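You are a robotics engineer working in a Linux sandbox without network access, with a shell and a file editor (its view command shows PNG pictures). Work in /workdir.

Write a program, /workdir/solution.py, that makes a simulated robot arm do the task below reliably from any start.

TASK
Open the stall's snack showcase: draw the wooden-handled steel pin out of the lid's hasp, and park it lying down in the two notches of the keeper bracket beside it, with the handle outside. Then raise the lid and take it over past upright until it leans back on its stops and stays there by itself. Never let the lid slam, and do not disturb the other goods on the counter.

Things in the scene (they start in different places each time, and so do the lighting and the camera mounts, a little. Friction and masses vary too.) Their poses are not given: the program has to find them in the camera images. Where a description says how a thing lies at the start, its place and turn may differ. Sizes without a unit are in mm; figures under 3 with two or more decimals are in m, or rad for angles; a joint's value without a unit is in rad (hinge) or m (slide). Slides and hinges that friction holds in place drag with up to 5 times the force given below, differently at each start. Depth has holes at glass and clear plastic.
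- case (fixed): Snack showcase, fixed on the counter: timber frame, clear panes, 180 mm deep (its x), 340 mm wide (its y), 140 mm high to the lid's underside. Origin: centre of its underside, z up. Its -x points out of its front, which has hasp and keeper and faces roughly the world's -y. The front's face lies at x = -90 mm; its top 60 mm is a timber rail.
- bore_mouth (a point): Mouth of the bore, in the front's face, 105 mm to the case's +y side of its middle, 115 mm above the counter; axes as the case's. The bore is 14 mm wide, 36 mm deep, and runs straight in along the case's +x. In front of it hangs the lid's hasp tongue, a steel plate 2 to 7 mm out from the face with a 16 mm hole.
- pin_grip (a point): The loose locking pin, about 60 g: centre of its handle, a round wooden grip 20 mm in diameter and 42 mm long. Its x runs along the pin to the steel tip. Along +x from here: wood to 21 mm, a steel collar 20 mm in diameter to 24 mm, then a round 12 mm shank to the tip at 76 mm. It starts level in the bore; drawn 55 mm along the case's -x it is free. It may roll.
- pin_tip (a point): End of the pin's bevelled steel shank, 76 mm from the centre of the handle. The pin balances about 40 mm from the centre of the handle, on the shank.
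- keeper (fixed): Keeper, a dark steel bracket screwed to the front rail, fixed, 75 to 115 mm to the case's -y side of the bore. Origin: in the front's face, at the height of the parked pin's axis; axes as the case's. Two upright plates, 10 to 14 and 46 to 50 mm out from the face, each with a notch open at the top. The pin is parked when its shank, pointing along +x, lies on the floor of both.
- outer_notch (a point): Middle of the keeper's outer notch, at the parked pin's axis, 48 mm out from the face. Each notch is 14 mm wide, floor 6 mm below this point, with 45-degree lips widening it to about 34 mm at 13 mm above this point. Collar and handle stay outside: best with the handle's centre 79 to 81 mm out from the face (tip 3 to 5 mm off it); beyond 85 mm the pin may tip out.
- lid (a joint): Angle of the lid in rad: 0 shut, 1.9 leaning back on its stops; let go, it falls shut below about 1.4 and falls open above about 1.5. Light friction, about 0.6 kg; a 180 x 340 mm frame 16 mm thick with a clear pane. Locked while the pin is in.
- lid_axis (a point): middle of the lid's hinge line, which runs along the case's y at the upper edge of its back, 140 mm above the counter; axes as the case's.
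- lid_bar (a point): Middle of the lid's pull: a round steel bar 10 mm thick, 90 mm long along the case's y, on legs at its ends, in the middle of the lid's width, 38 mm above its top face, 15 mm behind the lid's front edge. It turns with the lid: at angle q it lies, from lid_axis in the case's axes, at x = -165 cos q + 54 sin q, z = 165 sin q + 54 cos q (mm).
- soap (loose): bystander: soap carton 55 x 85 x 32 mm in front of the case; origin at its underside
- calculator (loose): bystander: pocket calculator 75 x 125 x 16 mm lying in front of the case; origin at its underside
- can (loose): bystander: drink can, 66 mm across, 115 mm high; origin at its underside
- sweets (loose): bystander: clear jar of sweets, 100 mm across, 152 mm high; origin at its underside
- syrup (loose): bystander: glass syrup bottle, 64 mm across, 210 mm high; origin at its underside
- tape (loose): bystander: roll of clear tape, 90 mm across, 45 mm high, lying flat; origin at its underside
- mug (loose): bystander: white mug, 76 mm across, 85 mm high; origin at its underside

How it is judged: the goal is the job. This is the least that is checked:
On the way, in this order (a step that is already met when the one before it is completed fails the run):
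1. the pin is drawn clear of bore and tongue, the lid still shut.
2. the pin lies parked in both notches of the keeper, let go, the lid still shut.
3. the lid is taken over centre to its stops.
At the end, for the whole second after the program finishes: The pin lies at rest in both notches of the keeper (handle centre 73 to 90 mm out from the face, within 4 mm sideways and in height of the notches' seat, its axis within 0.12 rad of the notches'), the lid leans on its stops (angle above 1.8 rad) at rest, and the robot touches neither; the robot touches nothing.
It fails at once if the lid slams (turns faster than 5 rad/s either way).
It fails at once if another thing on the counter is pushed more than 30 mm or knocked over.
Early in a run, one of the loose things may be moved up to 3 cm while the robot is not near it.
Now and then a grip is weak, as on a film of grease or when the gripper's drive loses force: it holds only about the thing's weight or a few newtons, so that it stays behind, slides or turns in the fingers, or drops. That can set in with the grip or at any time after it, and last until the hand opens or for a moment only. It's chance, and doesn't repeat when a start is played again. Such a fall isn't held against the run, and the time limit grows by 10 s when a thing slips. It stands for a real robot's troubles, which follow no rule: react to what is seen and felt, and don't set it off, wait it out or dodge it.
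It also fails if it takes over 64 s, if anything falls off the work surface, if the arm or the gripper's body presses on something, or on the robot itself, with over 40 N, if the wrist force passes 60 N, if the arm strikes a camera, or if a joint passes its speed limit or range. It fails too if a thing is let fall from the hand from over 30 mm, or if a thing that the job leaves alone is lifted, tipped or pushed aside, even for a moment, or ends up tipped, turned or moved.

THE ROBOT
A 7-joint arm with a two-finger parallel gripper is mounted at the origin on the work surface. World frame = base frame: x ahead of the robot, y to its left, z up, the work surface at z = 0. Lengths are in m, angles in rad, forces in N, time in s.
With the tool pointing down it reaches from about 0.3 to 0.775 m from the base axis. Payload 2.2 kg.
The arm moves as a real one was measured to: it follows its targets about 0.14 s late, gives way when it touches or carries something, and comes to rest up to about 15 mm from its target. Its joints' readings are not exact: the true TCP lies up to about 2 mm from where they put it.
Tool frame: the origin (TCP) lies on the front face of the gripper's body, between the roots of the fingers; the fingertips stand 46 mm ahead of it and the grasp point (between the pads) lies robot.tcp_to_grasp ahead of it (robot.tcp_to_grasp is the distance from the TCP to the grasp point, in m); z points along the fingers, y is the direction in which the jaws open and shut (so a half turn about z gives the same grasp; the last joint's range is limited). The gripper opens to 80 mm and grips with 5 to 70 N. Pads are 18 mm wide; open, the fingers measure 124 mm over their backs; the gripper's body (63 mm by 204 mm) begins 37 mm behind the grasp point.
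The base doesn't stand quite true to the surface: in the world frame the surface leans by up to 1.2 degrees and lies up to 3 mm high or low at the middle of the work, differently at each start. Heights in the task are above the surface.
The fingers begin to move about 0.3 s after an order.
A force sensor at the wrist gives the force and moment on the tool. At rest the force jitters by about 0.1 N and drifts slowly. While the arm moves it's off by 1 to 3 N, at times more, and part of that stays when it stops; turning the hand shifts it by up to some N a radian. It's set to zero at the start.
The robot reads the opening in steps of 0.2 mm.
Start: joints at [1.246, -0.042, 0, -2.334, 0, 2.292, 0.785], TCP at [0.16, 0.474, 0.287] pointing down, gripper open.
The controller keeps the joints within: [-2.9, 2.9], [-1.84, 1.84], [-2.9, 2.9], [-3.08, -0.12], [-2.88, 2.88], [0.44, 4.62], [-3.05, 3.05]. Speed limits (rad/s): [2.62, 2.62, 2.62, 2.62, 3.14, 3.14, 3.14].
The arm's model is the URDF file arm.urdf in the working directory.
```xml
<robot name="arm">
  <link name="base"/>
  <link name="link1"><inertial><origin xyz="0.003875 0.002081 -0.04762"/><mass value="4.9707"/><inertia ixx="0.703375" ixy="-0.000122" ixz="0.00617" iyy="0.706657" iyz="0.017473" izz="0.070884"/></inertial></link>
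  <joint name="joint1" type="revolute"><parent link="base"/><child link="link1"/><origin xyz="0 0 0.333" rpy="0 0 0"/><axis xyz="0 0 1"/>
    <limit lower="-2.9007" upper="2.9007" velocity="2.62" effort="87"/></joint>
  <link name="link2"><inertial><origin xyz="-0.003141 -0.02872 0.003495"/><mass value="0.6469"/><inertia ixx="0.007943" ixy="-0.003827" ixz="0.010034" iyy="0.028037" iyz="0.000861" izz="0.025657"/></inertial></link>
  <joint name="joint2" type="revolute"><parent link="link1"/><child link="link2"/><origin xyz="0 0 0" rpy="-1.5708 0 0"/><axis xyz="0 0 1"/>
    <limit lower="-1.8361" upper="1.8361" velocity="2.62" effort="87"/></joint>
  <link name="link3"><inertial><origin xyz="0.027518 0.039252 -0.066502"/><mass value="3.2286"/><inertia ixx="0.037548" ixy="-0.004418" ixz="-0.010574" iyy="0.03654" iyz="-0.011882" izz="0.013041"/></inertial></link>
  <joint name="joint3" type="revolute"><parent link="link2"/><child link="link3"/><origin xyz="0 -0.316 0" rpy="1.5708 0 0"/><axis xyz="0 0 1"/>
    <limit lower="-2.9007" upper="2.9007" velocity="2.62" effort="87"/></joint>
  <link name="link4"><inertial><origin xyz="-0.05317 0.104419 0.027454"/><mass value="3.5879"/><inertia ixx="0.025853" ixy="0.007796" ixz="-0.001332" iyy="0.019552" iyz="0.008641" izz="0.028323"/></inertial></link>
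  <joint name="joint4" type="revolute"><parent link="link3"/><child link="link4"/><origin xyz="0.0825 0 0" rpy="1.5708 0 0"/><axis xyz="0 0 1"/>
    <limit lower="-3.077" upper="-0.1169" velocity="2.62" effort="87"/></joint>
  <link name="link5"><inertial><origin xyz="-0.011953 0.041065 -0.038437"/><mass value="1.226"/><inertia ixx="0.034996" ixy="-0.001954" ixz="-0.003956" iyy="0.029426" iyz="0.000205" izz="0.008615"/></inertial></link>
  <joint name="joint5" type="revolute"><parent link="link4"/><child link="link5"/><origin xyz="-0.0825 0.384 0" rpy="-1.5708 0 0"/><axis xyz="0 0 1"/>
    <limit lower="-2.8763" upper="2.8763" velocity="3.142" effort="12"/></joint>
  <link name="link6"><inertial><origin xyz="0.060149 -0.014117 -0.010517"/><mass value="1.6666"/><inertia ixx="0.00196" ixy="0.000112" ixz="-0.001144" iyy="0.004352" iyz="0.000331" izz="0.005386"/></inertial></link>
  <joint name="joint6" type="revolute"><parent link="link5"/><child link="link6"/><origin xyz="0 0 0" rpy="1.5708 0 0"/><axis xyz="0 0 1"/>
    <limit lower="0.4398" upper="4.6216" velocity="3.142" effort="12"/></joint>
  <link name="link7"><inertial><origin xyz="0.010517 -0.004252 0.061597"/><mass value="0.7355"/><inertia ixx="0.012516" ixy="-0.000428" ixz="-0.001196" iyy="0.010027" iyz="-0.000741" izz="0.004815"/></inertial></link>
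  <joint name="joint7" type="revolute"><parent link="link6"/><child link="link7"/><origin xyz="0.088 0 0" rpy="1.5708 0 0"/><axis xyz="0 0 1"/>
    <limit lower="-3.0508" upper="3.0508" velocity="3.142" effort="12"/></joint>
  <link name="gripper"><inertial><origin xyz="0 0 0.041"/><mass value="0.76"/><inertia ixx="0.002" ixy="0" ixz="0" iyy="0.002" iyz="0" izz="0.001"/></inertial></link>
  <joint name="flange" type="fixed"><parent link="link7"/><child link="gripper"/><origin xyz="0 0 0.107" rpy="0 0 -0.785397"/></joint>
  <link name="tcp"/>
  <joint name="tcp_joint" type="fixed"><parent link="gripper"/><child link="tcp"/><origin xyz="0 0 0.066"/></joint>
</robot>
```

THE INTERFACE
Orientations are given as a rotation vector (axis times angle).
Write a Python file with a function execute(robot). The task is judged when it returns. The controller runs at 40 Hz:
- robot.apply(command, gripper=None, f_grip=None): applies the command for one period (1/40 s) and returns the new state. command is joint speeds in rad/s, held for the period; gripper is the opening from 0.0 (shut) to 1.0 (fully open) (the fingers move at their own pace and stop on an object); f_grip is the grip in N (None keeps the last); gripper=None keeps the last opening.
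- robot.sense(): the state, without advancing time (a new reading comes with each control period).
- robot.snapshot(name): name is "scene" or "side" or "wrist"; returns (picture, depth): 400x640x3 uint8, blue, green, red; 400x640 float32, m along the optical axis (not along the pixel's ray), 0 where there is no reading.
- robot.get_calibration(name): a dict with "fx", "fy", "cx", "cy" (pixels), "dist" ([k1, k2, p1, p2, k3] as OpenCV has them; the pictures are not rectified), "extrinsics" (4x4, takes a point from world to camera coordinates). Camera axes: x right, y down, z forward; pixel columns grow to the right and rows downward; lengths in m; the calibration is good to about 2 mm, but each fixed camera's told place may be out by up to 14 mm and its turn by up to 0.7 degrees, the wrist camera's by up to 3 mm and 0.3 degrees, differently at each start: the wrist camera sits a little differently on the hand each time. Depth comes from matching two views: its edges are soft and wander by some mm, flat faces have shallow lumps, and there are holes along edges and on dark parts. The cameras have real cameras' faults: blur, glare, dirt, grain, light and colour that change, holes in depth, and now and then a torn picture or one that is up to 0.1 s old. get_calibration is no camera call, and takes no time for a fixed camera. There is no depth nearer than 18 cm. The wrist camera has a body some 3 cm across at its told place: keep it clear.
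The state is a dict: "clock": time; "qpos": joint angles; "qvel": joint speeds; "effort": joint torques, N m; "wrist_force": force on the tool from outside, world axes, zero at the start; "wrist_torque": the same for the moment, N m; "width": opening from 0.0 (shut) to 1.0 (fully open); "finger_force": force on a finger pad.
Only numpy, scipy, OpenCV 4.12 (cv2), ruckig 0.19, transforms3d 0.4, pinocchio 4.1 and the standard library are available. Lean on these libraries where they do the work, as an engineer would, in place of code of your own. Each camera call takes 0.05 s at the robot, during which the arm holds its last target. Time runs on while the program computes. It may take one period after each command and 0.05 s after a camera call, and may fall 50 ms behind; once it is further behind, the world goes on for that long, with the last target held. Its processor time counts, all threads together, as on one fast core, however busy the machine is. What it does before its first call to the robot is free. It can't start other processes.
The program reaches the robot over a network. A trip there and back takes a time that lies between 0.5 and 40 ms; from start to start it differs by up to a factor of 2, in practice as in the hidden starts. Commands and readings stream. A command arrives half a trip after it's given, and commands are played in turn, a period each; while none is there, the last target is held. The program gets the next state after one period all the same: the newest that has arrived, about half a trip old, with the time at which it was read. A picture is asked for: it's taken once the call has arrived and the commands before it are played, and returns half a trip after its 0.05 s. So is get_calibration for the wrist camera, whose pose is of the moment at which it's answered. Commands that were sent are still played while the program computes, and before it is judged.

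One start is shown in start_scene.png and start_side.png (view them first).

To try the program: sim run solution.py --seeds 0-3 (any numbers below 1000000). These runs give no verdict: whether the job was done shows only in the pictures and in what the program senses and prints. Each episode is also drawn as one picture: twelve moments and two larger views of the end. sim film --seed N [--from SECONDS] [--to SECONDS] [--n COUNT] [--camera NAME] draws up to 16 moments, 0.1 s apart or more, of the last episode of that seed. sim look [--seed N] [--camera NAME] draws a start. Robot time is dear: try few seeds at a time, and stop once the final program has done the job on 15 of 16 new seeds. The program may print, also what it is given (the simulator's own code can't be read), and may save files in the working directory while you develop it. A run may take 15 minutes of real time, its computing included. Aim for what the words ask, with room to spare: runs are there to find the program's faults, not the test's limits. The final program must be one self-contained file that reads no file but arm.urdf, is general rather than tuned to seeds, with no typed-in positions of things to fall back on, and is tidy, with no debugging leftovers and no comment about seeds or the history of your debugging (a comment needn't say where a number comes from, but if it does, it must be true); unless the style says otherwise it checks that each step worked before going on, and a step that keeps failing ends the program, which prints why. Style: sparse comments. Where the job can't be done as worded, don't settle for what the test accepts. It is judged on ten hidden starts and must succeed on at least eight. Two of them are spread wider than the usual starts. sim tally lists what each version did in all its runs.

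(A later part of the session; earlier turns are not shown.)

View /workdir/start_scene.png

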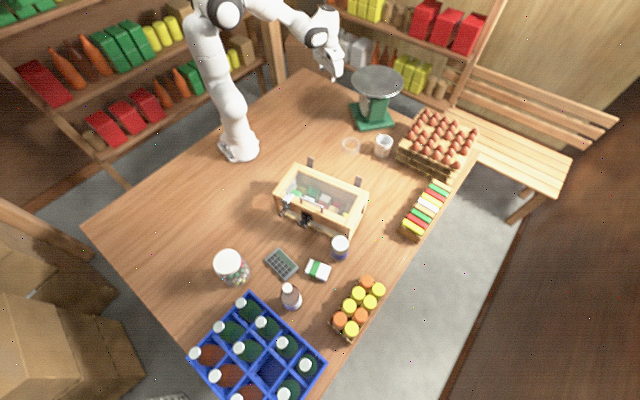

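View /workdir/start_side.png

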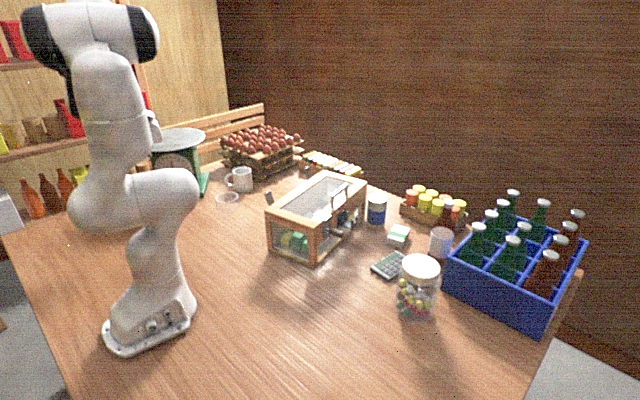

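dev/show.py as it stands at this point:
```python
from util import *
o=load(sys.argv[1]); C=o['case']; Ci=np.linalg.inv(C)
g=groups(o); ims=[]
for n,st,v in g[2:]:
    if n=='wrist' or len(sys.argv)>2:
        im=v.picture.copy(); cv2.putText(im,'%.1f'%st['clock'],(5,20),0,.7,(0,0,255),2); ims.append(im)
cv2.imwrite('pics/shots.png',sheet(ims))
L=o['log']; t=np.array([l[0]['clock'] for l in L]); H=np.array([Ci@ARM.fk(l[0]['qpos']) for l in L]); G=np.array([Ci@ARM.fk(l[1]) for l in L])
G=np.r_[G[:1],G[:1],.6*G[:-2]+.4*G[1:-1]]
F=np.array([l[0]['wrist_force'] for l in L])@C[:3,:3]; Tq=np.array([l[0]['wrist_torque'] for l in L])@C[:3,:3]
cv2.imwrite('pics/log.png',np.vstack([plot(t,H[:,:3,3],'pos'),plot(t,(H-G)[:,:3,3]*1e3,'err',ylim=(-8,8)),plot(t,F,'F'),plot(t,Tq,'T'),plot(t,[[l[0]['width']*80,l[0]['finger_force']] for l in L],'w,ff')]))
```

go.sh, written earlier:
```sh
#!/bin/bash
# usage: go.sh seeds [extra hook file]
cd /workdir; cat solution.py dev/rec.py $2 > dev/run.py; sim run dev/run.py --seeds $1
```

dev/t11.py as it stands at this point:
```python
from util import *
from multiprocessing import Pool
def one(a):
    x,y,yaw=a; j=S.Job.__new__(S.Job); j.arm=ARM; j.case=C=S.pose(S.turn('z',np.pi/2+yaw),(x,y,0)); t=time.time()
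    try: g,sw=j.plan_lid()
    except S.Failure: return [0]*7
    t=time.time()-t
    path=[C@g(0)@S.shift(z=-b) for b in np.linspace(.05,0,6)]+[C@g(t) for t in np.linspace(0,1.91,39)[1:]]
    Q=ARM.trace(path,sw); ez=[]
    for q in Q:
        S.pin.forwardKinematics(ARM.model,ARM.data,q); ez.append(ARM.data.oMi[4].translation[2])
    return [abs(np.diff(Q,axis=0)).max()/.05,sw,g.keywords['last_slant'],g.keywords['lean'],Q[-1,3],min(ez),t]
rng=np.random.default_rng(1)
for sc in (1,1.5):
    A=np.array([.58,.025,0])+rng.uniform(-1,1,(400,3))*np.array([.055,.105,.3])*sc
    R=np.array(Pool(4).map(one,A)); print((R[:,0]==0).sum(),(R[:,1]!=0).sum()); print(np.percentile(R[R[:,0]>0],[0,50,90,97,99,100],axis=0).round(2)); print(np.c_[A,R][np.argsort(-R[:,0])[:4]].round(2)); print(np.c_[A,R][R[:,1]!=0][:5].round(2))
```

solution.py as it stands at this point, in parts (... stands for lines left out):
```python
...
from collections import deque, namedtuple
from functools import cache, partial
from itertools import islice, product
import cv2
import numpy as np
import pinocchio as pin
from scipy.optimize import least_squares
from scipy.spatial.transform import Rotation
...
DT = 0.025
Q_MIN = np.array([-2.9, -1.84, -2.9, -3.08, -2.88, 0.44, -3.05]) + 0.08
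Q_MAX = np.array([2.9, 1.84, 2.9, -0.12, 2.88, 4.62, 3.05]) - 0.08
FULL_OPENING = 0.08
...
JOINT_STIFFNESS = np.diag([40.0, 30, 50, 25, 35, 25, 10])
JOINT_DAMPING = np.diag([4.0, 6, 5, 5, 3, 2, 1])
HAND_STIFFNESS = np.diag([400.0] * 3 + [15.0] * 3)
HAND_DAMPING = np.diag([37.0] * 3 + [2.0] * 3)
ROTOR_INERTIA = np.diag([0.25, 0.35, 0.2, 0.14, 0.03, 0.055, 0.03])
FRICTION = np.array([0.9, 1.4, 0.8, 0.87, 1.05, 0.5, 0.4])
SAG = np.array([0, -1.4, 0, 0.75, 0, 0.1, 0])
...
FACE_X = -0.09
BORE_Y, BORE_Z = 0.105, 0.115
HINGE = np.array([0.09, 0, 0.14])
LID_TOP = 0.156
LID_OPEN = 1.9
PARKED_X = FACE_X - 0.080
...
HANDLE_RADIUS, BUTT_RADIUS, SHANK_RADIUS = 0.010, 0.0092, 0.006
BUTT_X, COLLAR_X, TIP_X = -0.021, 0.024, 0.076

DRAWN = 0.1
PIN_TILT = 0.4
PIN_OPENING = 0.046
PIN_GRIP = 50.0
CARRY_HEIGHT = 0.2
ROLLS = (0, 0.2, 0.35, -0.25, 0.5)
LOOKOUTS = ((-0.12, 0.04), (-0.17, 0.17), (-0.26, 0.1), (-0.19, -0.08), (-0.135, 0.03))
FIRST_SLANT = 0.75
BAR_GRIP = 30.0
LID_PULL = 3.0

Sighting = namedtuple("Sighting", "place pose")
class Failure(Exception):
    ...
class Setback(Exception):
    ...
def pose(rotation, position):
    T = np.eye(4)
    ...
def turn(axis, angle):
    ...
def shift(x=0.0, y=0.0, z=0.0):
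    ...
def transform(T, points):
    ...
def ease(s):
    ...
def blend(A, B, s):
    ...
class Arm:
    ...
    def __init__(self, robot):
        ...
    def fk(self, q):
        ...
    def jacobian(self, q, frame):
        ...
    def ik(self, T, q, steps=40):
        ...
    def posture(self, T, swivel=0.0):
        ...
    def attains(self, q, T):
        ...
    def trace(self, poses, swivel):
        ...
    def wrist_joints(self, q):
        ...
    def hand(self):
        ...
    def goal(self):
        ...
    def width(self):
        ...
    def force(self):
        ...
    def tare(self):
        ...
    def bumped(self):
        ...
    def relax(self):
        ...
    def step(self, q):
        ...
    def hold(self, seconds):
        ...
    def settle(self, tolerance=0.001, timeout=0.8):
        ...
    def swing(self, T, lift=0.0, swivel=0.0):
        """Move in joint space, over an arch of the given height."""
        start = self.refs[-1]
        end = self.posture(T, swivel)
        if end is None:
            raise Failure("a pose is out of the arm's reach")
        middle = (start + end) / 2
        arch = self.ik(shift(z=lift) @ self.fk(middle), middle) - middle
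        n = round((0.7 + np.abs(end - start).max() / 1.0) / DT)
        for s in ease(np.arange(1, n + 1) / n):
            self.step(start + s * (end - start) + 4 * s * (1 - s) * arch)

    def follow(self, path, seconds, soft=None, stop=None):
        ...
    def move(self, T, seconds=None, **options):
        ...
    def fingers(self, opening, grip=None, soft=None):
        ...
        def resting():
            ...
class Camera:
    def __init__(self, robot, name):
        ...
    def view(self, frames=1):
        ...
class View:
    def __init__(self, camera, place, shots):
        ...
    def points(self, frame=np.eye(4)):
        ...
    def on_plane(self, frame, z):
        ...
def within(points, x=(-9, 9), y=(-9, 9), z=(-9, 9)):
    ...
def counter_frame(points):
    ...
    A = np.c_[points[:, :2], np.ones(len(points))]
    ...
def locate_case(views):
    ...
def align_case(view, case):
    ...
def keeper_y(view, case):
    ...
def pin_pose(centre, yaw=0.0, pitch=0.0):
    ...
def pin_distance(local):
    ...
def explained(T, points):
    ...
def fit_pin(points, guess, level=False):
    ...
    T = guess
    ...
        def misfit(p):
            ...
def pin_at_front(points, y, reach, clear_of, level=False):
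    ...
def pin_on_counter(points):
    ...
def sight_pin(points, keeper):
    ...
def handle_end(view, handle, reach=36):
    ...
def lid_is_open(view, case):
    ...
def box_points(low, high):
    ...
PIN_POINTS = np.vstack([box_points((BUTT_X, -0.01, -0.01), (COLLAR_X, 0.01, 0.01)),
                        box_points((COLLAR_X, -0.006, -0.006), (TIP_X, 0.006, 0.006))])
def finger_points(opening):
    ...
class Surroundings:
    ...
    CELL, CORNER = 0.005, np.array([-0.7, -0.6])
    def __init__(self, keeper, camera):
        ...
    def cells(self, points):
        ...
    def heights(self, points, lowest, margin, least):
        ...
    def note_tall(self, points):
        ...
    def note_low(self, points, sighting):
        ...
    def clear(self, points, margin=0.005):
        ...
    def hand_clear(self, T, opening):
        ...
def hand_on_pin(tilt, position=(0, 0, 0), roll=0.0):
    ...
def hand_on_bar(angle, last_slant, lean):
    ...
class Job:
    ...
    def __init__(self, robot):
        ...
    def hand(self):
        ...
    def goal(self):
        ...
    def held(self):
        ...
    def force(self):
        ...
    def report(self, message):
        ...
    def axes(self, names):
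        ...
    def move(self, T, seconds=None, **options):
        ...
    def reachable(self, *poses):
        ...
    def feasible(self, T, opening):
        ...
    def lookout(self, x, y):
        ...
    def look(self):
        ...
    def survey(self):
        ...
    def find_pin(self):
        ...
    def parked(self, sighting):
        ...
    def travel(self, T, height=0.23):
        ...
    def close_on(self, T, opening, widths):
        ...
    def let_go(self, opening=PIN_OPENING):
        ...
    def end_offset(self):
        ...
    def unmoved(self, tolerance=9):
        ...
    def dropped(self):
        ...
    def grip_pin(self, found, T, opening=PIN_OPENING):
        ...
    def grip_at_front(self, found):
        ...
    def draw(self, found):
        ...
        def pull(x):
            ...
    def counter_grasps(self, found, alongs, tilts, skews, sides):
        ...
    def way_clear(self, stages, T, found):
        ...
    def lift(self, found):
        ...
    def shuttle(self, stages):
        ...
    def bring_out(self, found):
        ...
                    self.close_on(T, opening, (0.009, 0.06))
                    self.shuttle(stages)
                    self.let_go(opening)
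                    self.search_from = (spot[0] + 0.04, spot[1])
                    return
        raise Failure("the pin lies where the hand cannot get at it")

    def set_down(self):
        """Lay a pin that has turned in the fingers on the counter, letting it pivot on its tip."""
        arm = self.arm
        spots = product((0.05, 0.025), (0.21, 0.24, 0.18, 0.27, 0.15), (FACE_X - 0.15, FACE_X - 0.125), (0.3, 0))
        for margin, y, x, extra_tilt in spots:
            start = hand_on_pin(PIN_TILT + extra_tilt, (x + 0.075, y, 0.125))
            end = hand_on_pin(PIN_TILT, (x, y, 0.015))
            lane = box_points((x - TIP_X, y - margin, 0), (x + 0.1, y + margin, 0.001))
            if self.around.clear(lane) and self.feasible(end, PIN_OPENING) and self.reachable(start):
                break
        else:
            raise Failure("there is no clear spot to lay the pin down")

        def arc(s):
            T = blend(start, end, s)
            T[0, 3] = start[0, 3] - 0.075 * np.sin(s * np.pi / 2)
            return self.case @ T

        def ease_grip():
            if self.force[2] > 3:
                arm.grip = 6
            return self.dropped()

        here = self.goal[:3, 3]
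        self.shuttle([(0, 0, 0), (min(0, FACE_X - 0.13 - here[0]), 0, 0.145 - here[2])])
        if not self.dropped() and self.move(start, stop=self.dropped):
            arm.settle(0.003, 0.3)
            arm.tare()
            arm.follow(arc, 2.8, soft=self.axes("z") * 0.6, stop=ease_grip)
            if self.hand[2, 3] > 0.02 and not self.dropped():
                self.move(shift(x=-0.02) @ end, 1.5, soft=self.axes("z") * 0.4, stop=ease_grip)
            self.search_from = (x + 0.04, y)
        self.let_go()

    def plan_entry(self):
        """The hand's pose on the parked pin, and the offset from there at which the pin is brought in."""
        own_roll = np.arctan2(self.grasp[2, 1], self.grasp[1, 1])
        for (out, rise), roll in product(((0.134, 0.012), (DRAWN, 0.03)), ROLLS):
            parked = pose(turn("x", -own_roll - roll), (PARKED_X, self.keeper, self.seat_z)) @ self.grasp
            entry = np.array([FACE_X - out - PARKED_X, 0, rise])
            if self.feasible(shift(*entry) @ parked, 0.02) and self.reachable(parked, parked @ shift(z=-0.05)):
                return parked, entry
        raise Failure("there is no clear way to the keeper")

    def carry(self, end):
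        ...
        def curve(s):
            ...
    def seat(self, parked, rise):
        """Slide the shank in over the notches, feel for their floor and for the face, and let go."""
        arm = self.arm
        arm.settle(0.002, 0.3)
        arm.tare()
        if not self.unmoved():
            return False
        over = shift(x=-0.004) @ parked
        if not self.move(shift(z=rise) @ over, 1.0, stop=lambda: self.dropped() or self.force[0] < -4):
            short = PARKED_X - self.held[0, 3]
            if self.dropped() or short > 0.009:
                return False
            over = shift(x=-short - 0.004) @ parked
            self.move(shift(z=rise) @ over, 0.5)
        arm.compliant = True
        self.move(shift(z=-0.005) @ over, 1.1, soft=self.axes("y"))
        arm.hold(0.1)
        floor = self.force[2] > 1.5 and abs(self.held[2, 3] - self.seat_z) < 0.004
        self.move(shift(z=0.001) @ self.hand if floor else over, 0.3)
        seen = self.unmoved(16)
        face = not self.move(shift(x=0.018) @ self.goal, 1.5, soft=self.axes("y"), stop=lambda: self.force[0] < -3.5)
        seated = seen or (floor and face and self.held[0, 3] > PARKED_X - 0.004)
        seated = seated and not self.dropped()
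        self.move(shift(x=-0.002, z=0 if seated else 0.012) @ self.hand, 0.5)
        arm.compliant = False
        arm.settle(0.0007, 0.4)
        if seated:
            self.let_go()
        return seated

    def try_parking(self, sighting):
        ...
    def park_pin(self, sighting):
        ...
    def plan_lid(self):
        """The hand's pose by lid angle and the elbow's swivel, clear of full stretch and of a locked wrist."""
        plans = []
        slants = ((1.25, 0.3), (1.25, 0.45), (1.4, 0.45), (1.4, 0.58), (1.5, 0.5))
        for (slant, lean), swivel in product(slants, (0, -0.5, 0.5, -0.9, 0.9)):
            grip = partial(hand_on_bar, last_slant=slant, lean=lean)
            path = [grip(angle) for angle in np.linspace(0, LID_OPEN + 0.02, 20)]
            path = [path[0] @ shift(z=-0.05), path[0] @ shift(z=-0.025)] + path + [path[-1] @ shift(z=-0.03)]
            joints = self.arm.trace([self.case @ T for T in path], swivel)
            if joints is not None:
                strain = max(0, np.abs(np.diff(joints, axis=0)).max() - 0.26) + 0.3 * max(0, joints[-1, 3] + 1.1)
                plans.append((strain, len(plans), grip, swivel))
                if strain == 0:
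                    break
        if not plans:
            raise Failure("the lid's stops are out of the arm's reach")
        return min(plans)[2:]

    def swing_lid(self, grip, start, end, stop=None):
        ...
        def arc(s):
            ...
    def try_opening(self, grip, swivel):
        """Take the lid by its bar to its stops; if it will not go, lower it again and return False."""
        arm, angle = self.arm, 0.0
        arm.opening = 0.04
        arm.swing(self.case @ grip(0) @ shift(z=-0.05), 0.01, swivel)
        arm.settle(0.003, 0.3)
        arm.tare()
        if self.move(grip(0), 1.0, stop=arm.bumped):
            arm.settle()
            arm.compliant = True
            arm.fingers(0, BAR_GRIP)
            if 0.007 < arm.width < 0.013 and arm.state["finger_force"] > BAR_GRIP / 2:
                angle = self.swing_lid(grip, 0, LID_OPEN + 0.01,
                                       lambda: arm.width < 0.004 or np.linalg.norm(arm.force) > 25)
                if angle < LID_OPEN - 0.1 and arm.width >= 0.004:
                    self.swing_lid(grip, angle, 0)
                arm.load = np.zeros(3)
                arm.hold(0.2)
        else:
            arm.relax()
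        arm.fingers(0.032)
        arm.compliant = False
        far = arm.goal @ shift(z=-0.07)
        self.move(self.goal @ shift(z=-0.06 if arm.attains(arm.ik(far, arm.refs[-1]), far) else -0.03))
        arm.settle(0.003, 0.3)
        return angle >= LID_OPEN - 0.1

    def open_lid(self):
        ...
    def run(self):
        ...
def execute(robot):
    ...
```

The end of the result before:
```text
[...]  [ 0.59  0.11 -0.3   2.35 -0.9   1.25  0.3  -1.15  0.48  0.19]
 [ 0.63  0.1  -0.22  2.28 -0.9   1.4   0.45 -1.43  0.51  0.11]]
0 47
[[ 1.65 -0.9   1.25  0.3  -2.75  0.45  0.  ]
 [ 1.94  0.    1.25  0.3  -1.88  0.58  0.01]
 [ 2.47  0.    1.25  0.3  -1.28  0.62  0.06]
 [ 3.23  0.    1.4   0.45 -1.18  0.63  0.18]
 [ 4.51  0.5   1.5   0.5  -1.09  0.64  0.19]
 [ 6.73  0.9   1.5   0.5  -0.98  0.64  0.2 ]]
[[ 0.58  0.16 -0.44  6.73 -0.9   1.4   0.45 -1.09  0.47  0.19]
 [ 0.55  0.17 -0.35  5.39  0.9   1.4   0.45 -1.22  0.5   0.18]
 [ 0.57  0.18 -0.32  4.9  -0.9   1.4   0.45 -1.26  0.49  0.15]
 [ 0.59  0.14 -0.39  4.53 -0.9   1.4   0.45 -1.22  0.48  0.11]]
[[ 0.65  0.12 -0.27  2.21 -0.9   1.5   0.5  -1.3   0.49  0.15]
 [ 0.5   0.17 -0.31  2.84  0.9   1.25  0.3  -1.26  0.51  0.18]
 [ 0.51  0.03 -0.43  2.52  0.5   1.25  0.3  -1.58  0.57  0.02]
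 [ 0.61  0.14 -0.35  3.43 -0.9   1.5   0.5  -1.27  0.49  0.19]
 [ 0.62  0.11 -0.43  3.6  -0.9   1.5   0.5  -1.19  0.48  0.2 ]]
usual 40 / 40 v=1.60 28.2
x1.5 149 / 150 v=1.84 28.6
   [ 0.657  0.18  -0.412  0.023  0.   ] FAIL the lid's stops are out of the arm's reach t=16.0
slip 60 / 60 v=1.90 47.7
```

```bash
cd /workdir; sed -i 's/slants = ((1.25, 0.3), (1.25, 0.45), (1.4, 0.45), (1.4, 0.58), (1.5, 0.5))/slants = ((1.25, 0.3), (1.4, 0.3), (1.5, 0.2), (1.25, 0.45), (1.4, 0.45), (1.55, 0.35), (1.4, 0.58), (1.5, 0.5))/; s/for (slant, lean), swivel in product(slants, (0, -0.5, 0.5, -0.9, 0.9)):/for swivel, (slant, lean) in product((0, 0.5, -0.5, 0.9, -0.9), slants):/' solution.py
python3 - <<'E'
s=open('dev/t11.py').read()
s=s.replace('''    for q in Q:
        S.pin.forwardKinematics(ARM.model,ARM.data,q); ez.append(ARM.data.oMi[4].translation[2])
''','''    hd=[]; body=S.Surroundings(0,np.array([.0666,-.0246,-.0845])).body
    def dist(P):
        return np.min([np.linalg.norm(np.maximum(np.maximum(np.array(lo)-P,P-np.array(hi)),0),axis=1) for lo,hi in (((-.18,-.17,0),(0,.17,.016)),((-.187,.089,-.045),(-.18,.121,.02)))],axis=0)
    for q,ang in zip(Q,[0]*6+list(np.linspace(0,1.91,39)[1:])):
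        L=np.linalg.inv(C@S.pose(S.turn('y',ang),S.HINGE)); hd.append(dist(S.transform(L@ARM.fk(q),body)).min())
        S.pin.forwardKinematics(ARM.model,ARM.data,q); M=ARM.data.oMi
        sph=[(5,(0,.08,0),.06),(5,(0,0,0),.06),(5,(0,.08,-.13),.04),(5,(0,0,-.22),.065),(6,(.088,0,0),.06),(6,(.088,.04,0),.055),(7,(.04,.04,.085),.04),(4,(0,0,0),.08)]
        ez.append((dist(S.transform(L,np.array([M[k].act(np.array(p,float)) for k,p,r in sph])))-[r for k,p,r in sph]).min())
''').replace("min(ez),t]","min(ez),min(hd),t]").replace("[0]*7","[0]*8")
open('dev/t11.py','w').write(s)
E
export OMP_NUM_THREADS=1; python3 - <<'E'
import re
E
python3 dev/t11.py | sed 's/^/ /'; sed -i 's/axis=0).round(2)); print(np.c_/axis=0).round(3)); print(np.c_/' dev/t11.py
```

```text
 0 0
 [[ 1.73  0.    1.25  0.3  -2.52  0.06  0.01  0.  ]
  [ 1.9   0.    1.25  0.3  -1.88  0.08  0.02  0.01]
  [ 2.14  0.    1.25  0.3  -1.46  0.08  0.02  0.01]
  [ 2.25  0.    1.25  0.3  -1.29  0.08  0.02  0.01]
  [ 2.4   0.    1.4   0.3  -1.26  0.08  0.02  0.03]
  [ 2.53  0.    1.55  0.35 -1.22  0.08  0.02  0.07]]
 [[ 0.57  0.11 -0.29  2.53  0.    1.25  0.3  -1.26  0.08  0.02  0.01]
  [ 0.54  0.13 -0.3   2.48  0.    1.4   0.3  -1.45  0.07  0.02  0.01]
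  [ 0.55  0.11 -0.25  2.46  0.    1.25  0.3  -1.41  0.08  0.02  0.01]
  [ 0.57  0.11 -0.26  2.43  0.    1.25  0.3  -1.27  0.08  0.02  0.01]]
 []
 0 19
 [[ 1.65 -0.9   1.25  0.2  -2.75  0.05  0.    0.  ]
  [ 1.94  0.    1.25  0.3  -1.88  0.08  0.02  0.01]
  [ 2.33  0.    1.4   0.3  -1.33  0.08  0.02  0.01]
  [ 2.55  0.    1.55  0.35 -1.23  0.08  0.02  0.17]
  [ 2.77  0.    1.55  0.5  -1.11  0.08  0.02  0.3 ]
  [ 3.12  0.    1.55  0.5  -0.88  0.08  0.02  0.33]]
 [[ 0.63  0.15 -0.38  3.12 -0.9   1.5   0.5  -1.03  0.05  0.    0.25]
  [ 0.55  0.17 -0.35  3.1  -0.5   1.55  0.35 -1.33  0.06  0.01  0.26]
  [ 0.58  0.16 -0.44  2.98 -0.9   1.55  0.35 -1.15  0.06  0.01  0.3 ]
  [ 0.61  0.15 -0.42  2.93 -0.5   1.55  0.35 -0.88  0.06  0.01  0.22]]
 [[ 0.65  0.12 -0.27  2.21 -0.9   1.5   0.5  -1.3   0.05  0.    0.31]
  [ 0.61  0.14 -0.35  2.23 -0.5   1.55  0.35 -1.13  0.06  0.01  0.3 ]
  [ 0.62  0.11 -0.43  2.32 -0.5   1.55  0.35 -1.04  0.06  0.01  0.31]
  [ 0.58  0.17 -0.32  2.55 -0.5   1.55  0.35 -1.27  0.06  0.01  0.15]
  [ 0.55  0.17 -0.35  3.1  -0.5   1.55  0.35 -1.33  0.06  0.01  0.26]]
```

```bash
cd /workdir; python3 - <<'E'
s=open('solution.py').read()
def rep(a,b):
    global s
    assert s.count(a)==1,(s.count(a),a)
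    s=s.replace(a,b)
rep('''                plans.append((strain,''','''                # A strong lean brings the gripper's body close to the lid's edge.
                strain += 0.06 * (lean > 0.45)
                plans.append((strain,''')
open('solution.py','w').write(s)
E
cat > dev/hook.py <<'E'
_H=dict(n=0)
def _hook(s,g,f):
    if _JOB and g==0 and f==BAR_GRIP:
        _H['n']+=1
        if _H['n']==45: print('INJECT loose bar',_JOB[0].arm.state['clock'])
        if _H['n']>=45: return 13/80,5
    return g,f
E
dev/go.sh 12 dev/hook.py
cat > dev/hook.py <<'E'
_H=dict(n=0,out=False)
def _hook(s,g,f):
    if _JOB and _JOB[0].grasp is not None and g==0 and _H['n']<STEPS:
        x=-0.09-_JOB[0].held[0,3]; _H['out']|=x>.13
        if _H['n'] or (_H['out'] and x<XO):
            if not _H['n']: print('INJECT',_JOB[0].arm.state['clock'])
            _H['n']+=1
            return OP/80,f
    return g,f
E
(echo "STEPS,XO,OP=130,.133,19.75"; cat dev/hook.py) > dev/hook1.py; dev/go.sh 13 dev/hook1.py
(echo "STEPS,XO,OP=12,.125,24"; cat dev/hook.py) > dev/hook1.py; dev/go.sh 14 dev/hook1.py
```

```text
seed 12: ran (31.77 s, 0.41 s of it while the program computed)
  peaks (forces smoothed over 0.04 s; joint_speed as a share of its limit): {'wrist_N': 6.27, 'joint_speed': 0.5}
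  printed:
    17.3 s: the pin is parked, its handle 79.8 mm out and -1.5 mm aside
    INJECT loose bar 23.2833
    30.4 s: the lid leans on its stops
    data/r_221007083.pkl t=30.4
seed 12 drawn, picture: /workdir/pics/film_28_12.png
1 run
seed 13: stopped at 14.99 s: the arm or the gripper's body pressed on something with over 40 N (gripper body/arm wrist3 on pin_c3) (14.99 s, 0.33 s of it while the program computed)
  peaks (forces smoothed over 0.04 s; joint_speed as a share of its limit): {'wrist_N': 42.9, 'joint_speed': 0.43}
  printed:
    INJECT 9.4667
seed 13 drawn, picture: /workdir/pics/film_29_13.png
1 run
seed 14: ran (61.33 s, 0.88 s of it while the program computed)
  peaks (forces smoothed over 0.04 s; joint_speed as a share of its limit): {'wrist_N': 4.94, 'joint_speed': 0.53}
  printed:
    INJECT 10.25
    14.5 s: the pin dropped from the fingers
    16.1 s: the pin is not parked yet, it is at the counter
    24.8 s: the pin had to be brought into the open first
    26.4 s: the pin is not parked yet, it is at the counter
    47.1 s: the pin is parked, its handle 79.8 mm out and 0.6 mm aside
    59.9 s: the lid leans on its stops
    data/r_221096020.pkl t=59.9
seed 14 drawn, picture: /workdir/pics/film_30_14.png
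1 run
```

```bash
cd /workdir; sim film --seed 13 --from 9.3 --to 15 --n 16 --camera wrist; sim film --seed 14 --from 10 --to 25 --n 16 --camera wrist; python3 dev/show.py data/r_221007083.pkl
```

View /workdir/pics/part_5_13.png

View /workdir/pics/part_6_14.png

View /workdir/pics/log.png

```text
picture: /workdir/pics/part_5_13.png
picture: /workdir/pics/part_6_14.png
```

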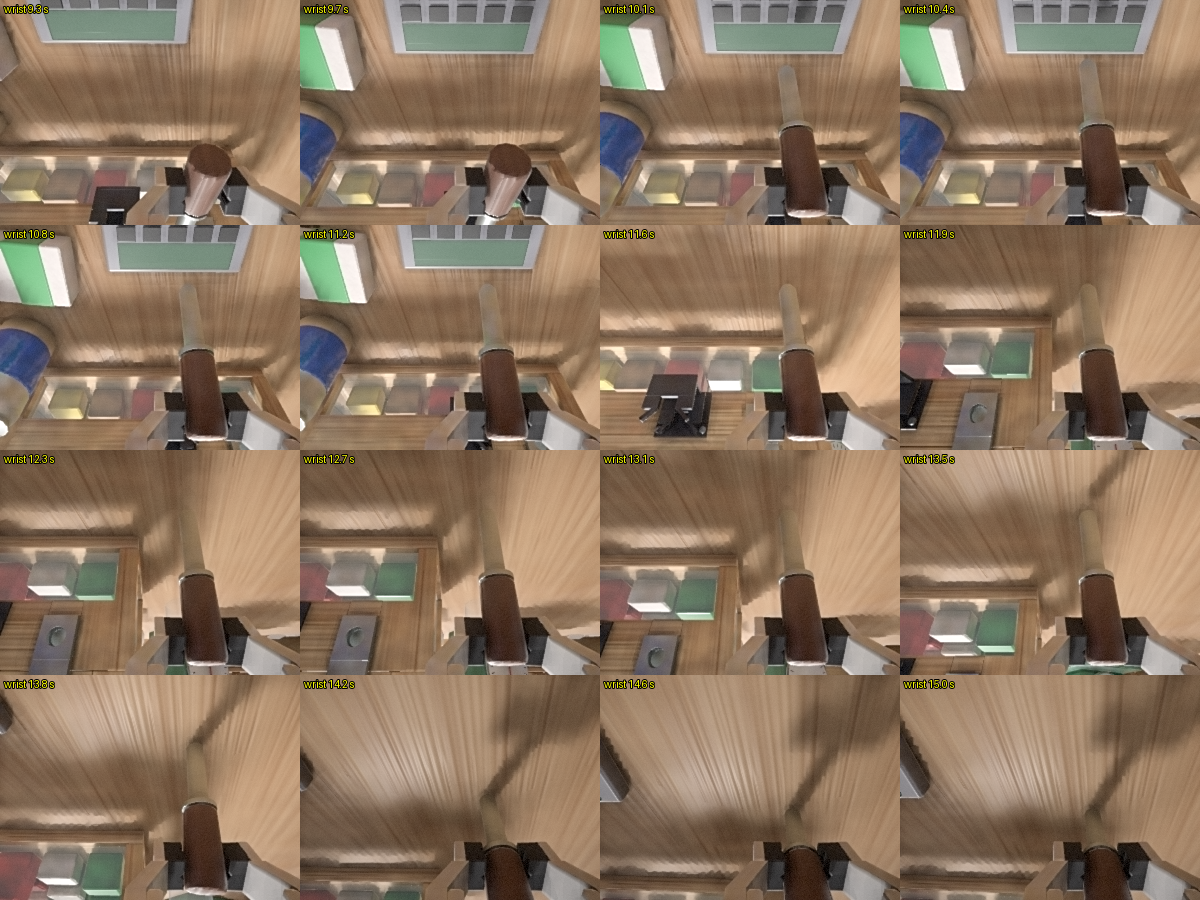

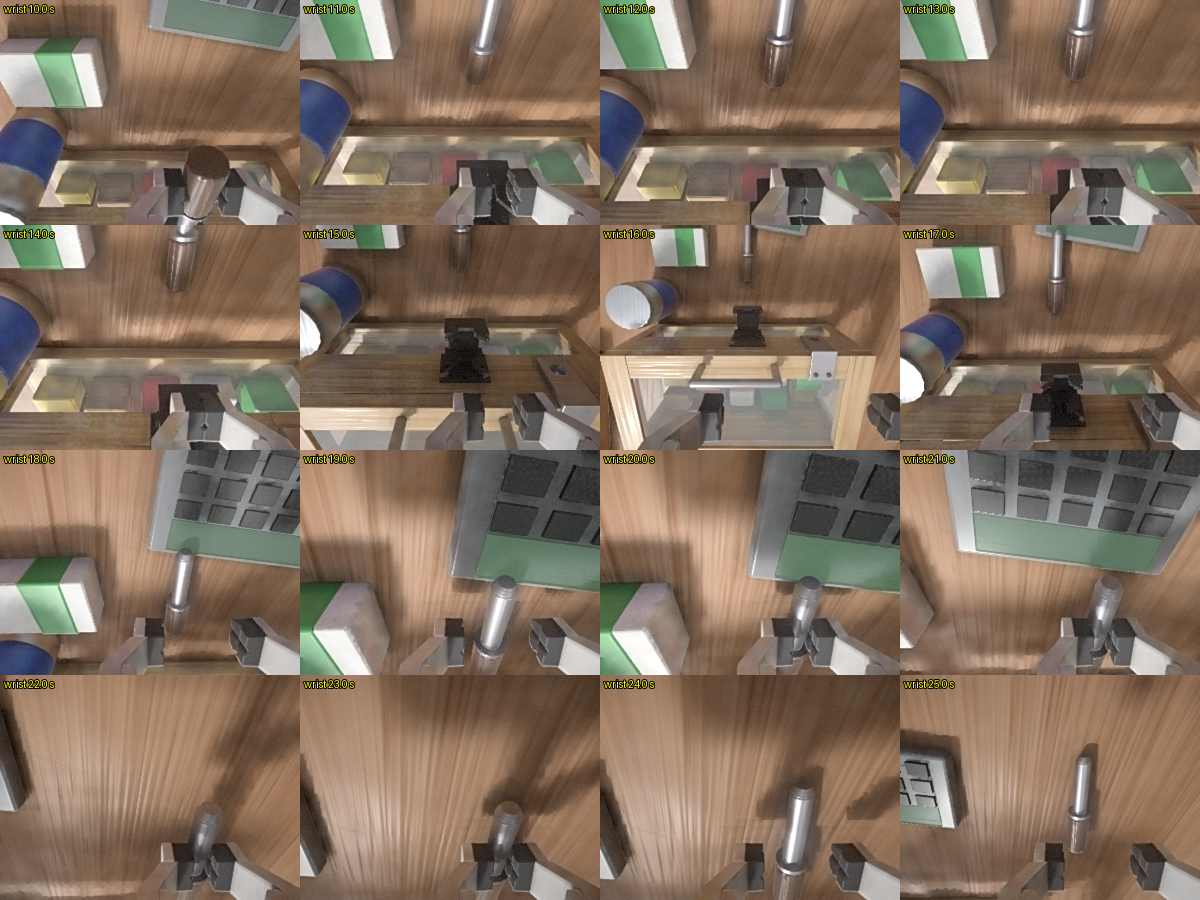

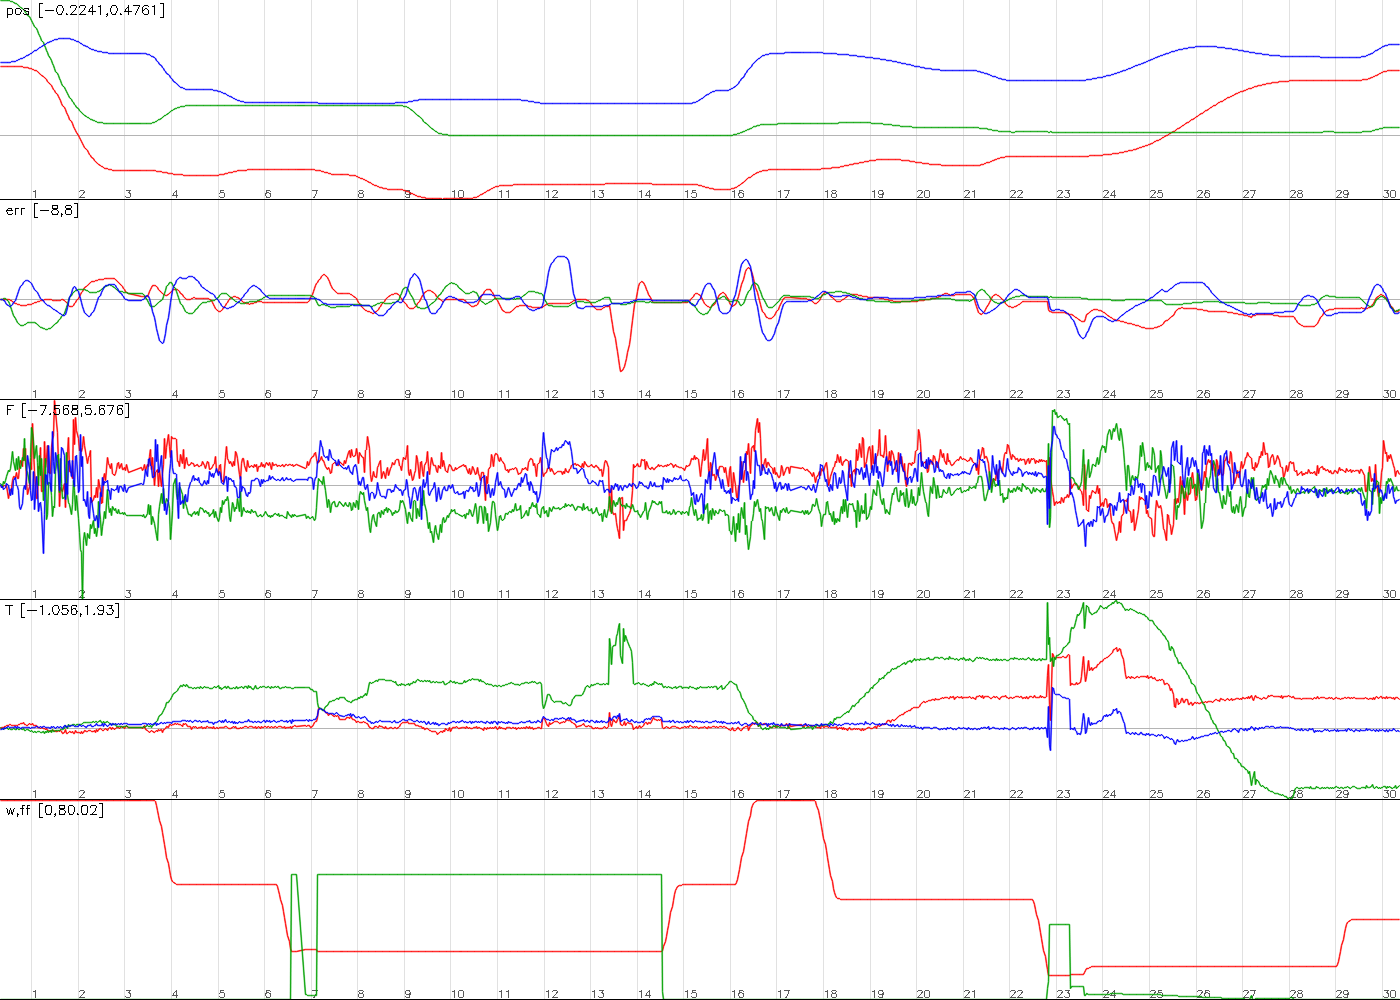

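```bash
cd /workdir; python3 - <<'E'
s=open('solution.py').read()
def rep(a,b):
    global s
    assert s.count(a)==1,(s.count(a),a)
    s=s.replace(a,b)
def between(a,b,new):
    global s
    i=s.index(a); j=s.index(b,i); s=s[:i]+new+s[j:]
between("    def set_down","    def plan_entry",'''    def trail_down(self, direction):
        """Sink under light force while moving along x, so that a hanging pin pivots on its tip."""
        arm, T = self.arm, self.goal
        start = T[0, 3]

        def path(_):
            height, pressing = T[2, 3], self.force[2]
            if pressing > 3:
                arm.grip = PIVOT_GRIP
            if height < TIP_X + 0.006 or arm.grip == PIVOT_GRIP:
                T[0, 3] += direction * 0.045 * DT
            # Slowly where an upright pin touches down, or it is pushed up into the palm.
            fastest = 0.0135 if TIP_X - 0.014 < height < TIP_X + 0.006 else 0.055
            T[2, 3] = max(0.014, height - DT * np.clip(0.008 * (6 - pressing), -0.06, fastest))
            return self.case @ T

        arm.follow(path, 5, stop=lambda: self.dropped() or self.hand[2, 3] < 0.019 or abs(T[0, 3] - start) > STROKE)

    def set_down(self):
        """Lay a pin that has turned in the fingers on a clear part of the counter."""
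        arm = self.arm
        spots = ((0.055, 0.21), (0.055, 0.24), (0.085, 0.18), (0.085, 0.21), (0.085, 0.15))
        for margin, (out, y) in product((0.05, 0.025), spots):
            x = FACE_X - out
            lane = box_points((x - STROKE - TIP_X, y - margin, 0), (x + 0.03, y + margin, 0.001))
            poses = [hand_on_pin(PIN_TILT, (x - back, y, z))
                     for back, z in ((0, 0.145), (0, 0.08), (STROKE / 2, 0.015), (STROKE, 0.015))]
            if self.around.clear(lane) and all(self.feasible(T, PIN_OPENING) for T in poses):
                break
        else:
            raise Failure("there is no clear spot to lay the pin down")
        for point in ((FACE_X - 0.13, self.goal[1, 3], 0.145), (FACE_X - 0.115, y, 0.145), (x, y, 0.125)):
            if not self.move(hand_on_pin(PIN_TILT, point), stop=self.dropped):
                return
        arm.settle(0.003, 0.3)
        arm.tare()
        arm.compliant = True
        self.trail_down(-1)
        if self.hand[2, 3] > 0.03 and not self.dropped():
            self.trail_down(1)
        arm.relax()
        arm.compliant = False
        self.search_from = (self.goal[0, 3] + 0.04, y)
        self.let_go()

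''')
rep("CARRY_HEIGHT = 0.2\n","PIVOT_GRIP = 6.0\nSTROKE = 0.125\nCARRY_HEIGHT = 0.2\n")
rep('''        arm.compliant = True
        self.move(shift(z=-0.005) @ over, 1.1, soft=self.axes("y"))
''','''        arm.compliant = True
        if not self.move(shift(z=-0.005) @ over, 1.1, soft=self.axes("y"), stop=self.dropped):
            arm.compliant = False
            return False
''')
rep("n = round((0.7 + np.abs(end - start).max() / 1.0) / DT)","n = round((0.7 + np.max(np.abs(end - start) / (1, 1, 1, 1, 1.2, 1.2, 1.35))) / DT)")
open('solution.py','w').write(s)
E
export OMP_NUM_THREADS=1; python3 dev/dry.py
(echo "STEPS,XO,OP=130,.133,19.75"; cat dev/hook.py) > dev/hook1.py; dev/go.sh 13 dev/hook1.py
(echo "STEPS,XO,OP=400,.133,19.75"; cat dev/hook.py) > dev/hook1.py; dev/go.sh 15 dev/hook1.py
```

```text
usual 40 / 40 v=1.86 26.9
x1.5 149 / 150 v=1.92 27.3
   [ 0.657  0.18  -0.412  0.023  0.   ] FAIL the lid's stops are out of the arm's reach t=15.4
slip 60 / 60 v=1.92 47.0
seed 13: ran (54.14 s, 0.59 s of it while the program computed)
  peaks (forces smoothed over 0.04 s; joint_speed as a share of its limit): {'wrist_N': 12.58, 'joint_speed': 0.6}
  printed:
    8.7 s: the pin slipped while it was drawn
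    10.0 s: the pin is not parked yet, it is at the bore
    INJECT 15.6583
    25.3 s: the pin moved in the fingers
    26.9 s: the pin is not parked yet, it is at the counter
    40.3 s: the pin is parked, its handle 79.2 mm out and 0.1 mm aside
    52.7 s: the lid leans on its stops
    data/r_221287861.pkl t=52.8
seed 13 drawn, picture: /workdir/pics/film_31_13.png
1 run
seed 15: ran (34.23 s, 0.41 s of it while the program computed)
  peaks (forces smoothed over 0.04 s; joint_speed as a share of its limit): {'wrist_N': 4.04, 'joint_speed': 0.58}
  printed:
    INJECT 9.2083
    17.2 s: the pin is parked, its handle 79.6 mm out and -1.7 mm aside
    23.5 s: the lid did not come with the hand
    28.1 s: the lid did not come with the hand
    32.6 s: the lid did not come with the hand
    Stopped: the lid could not be opened
    data/r_221333476.pkl t=32.8
seed 15 drawn, picture: /workdir/pics/film_32_15.png
1 run
```

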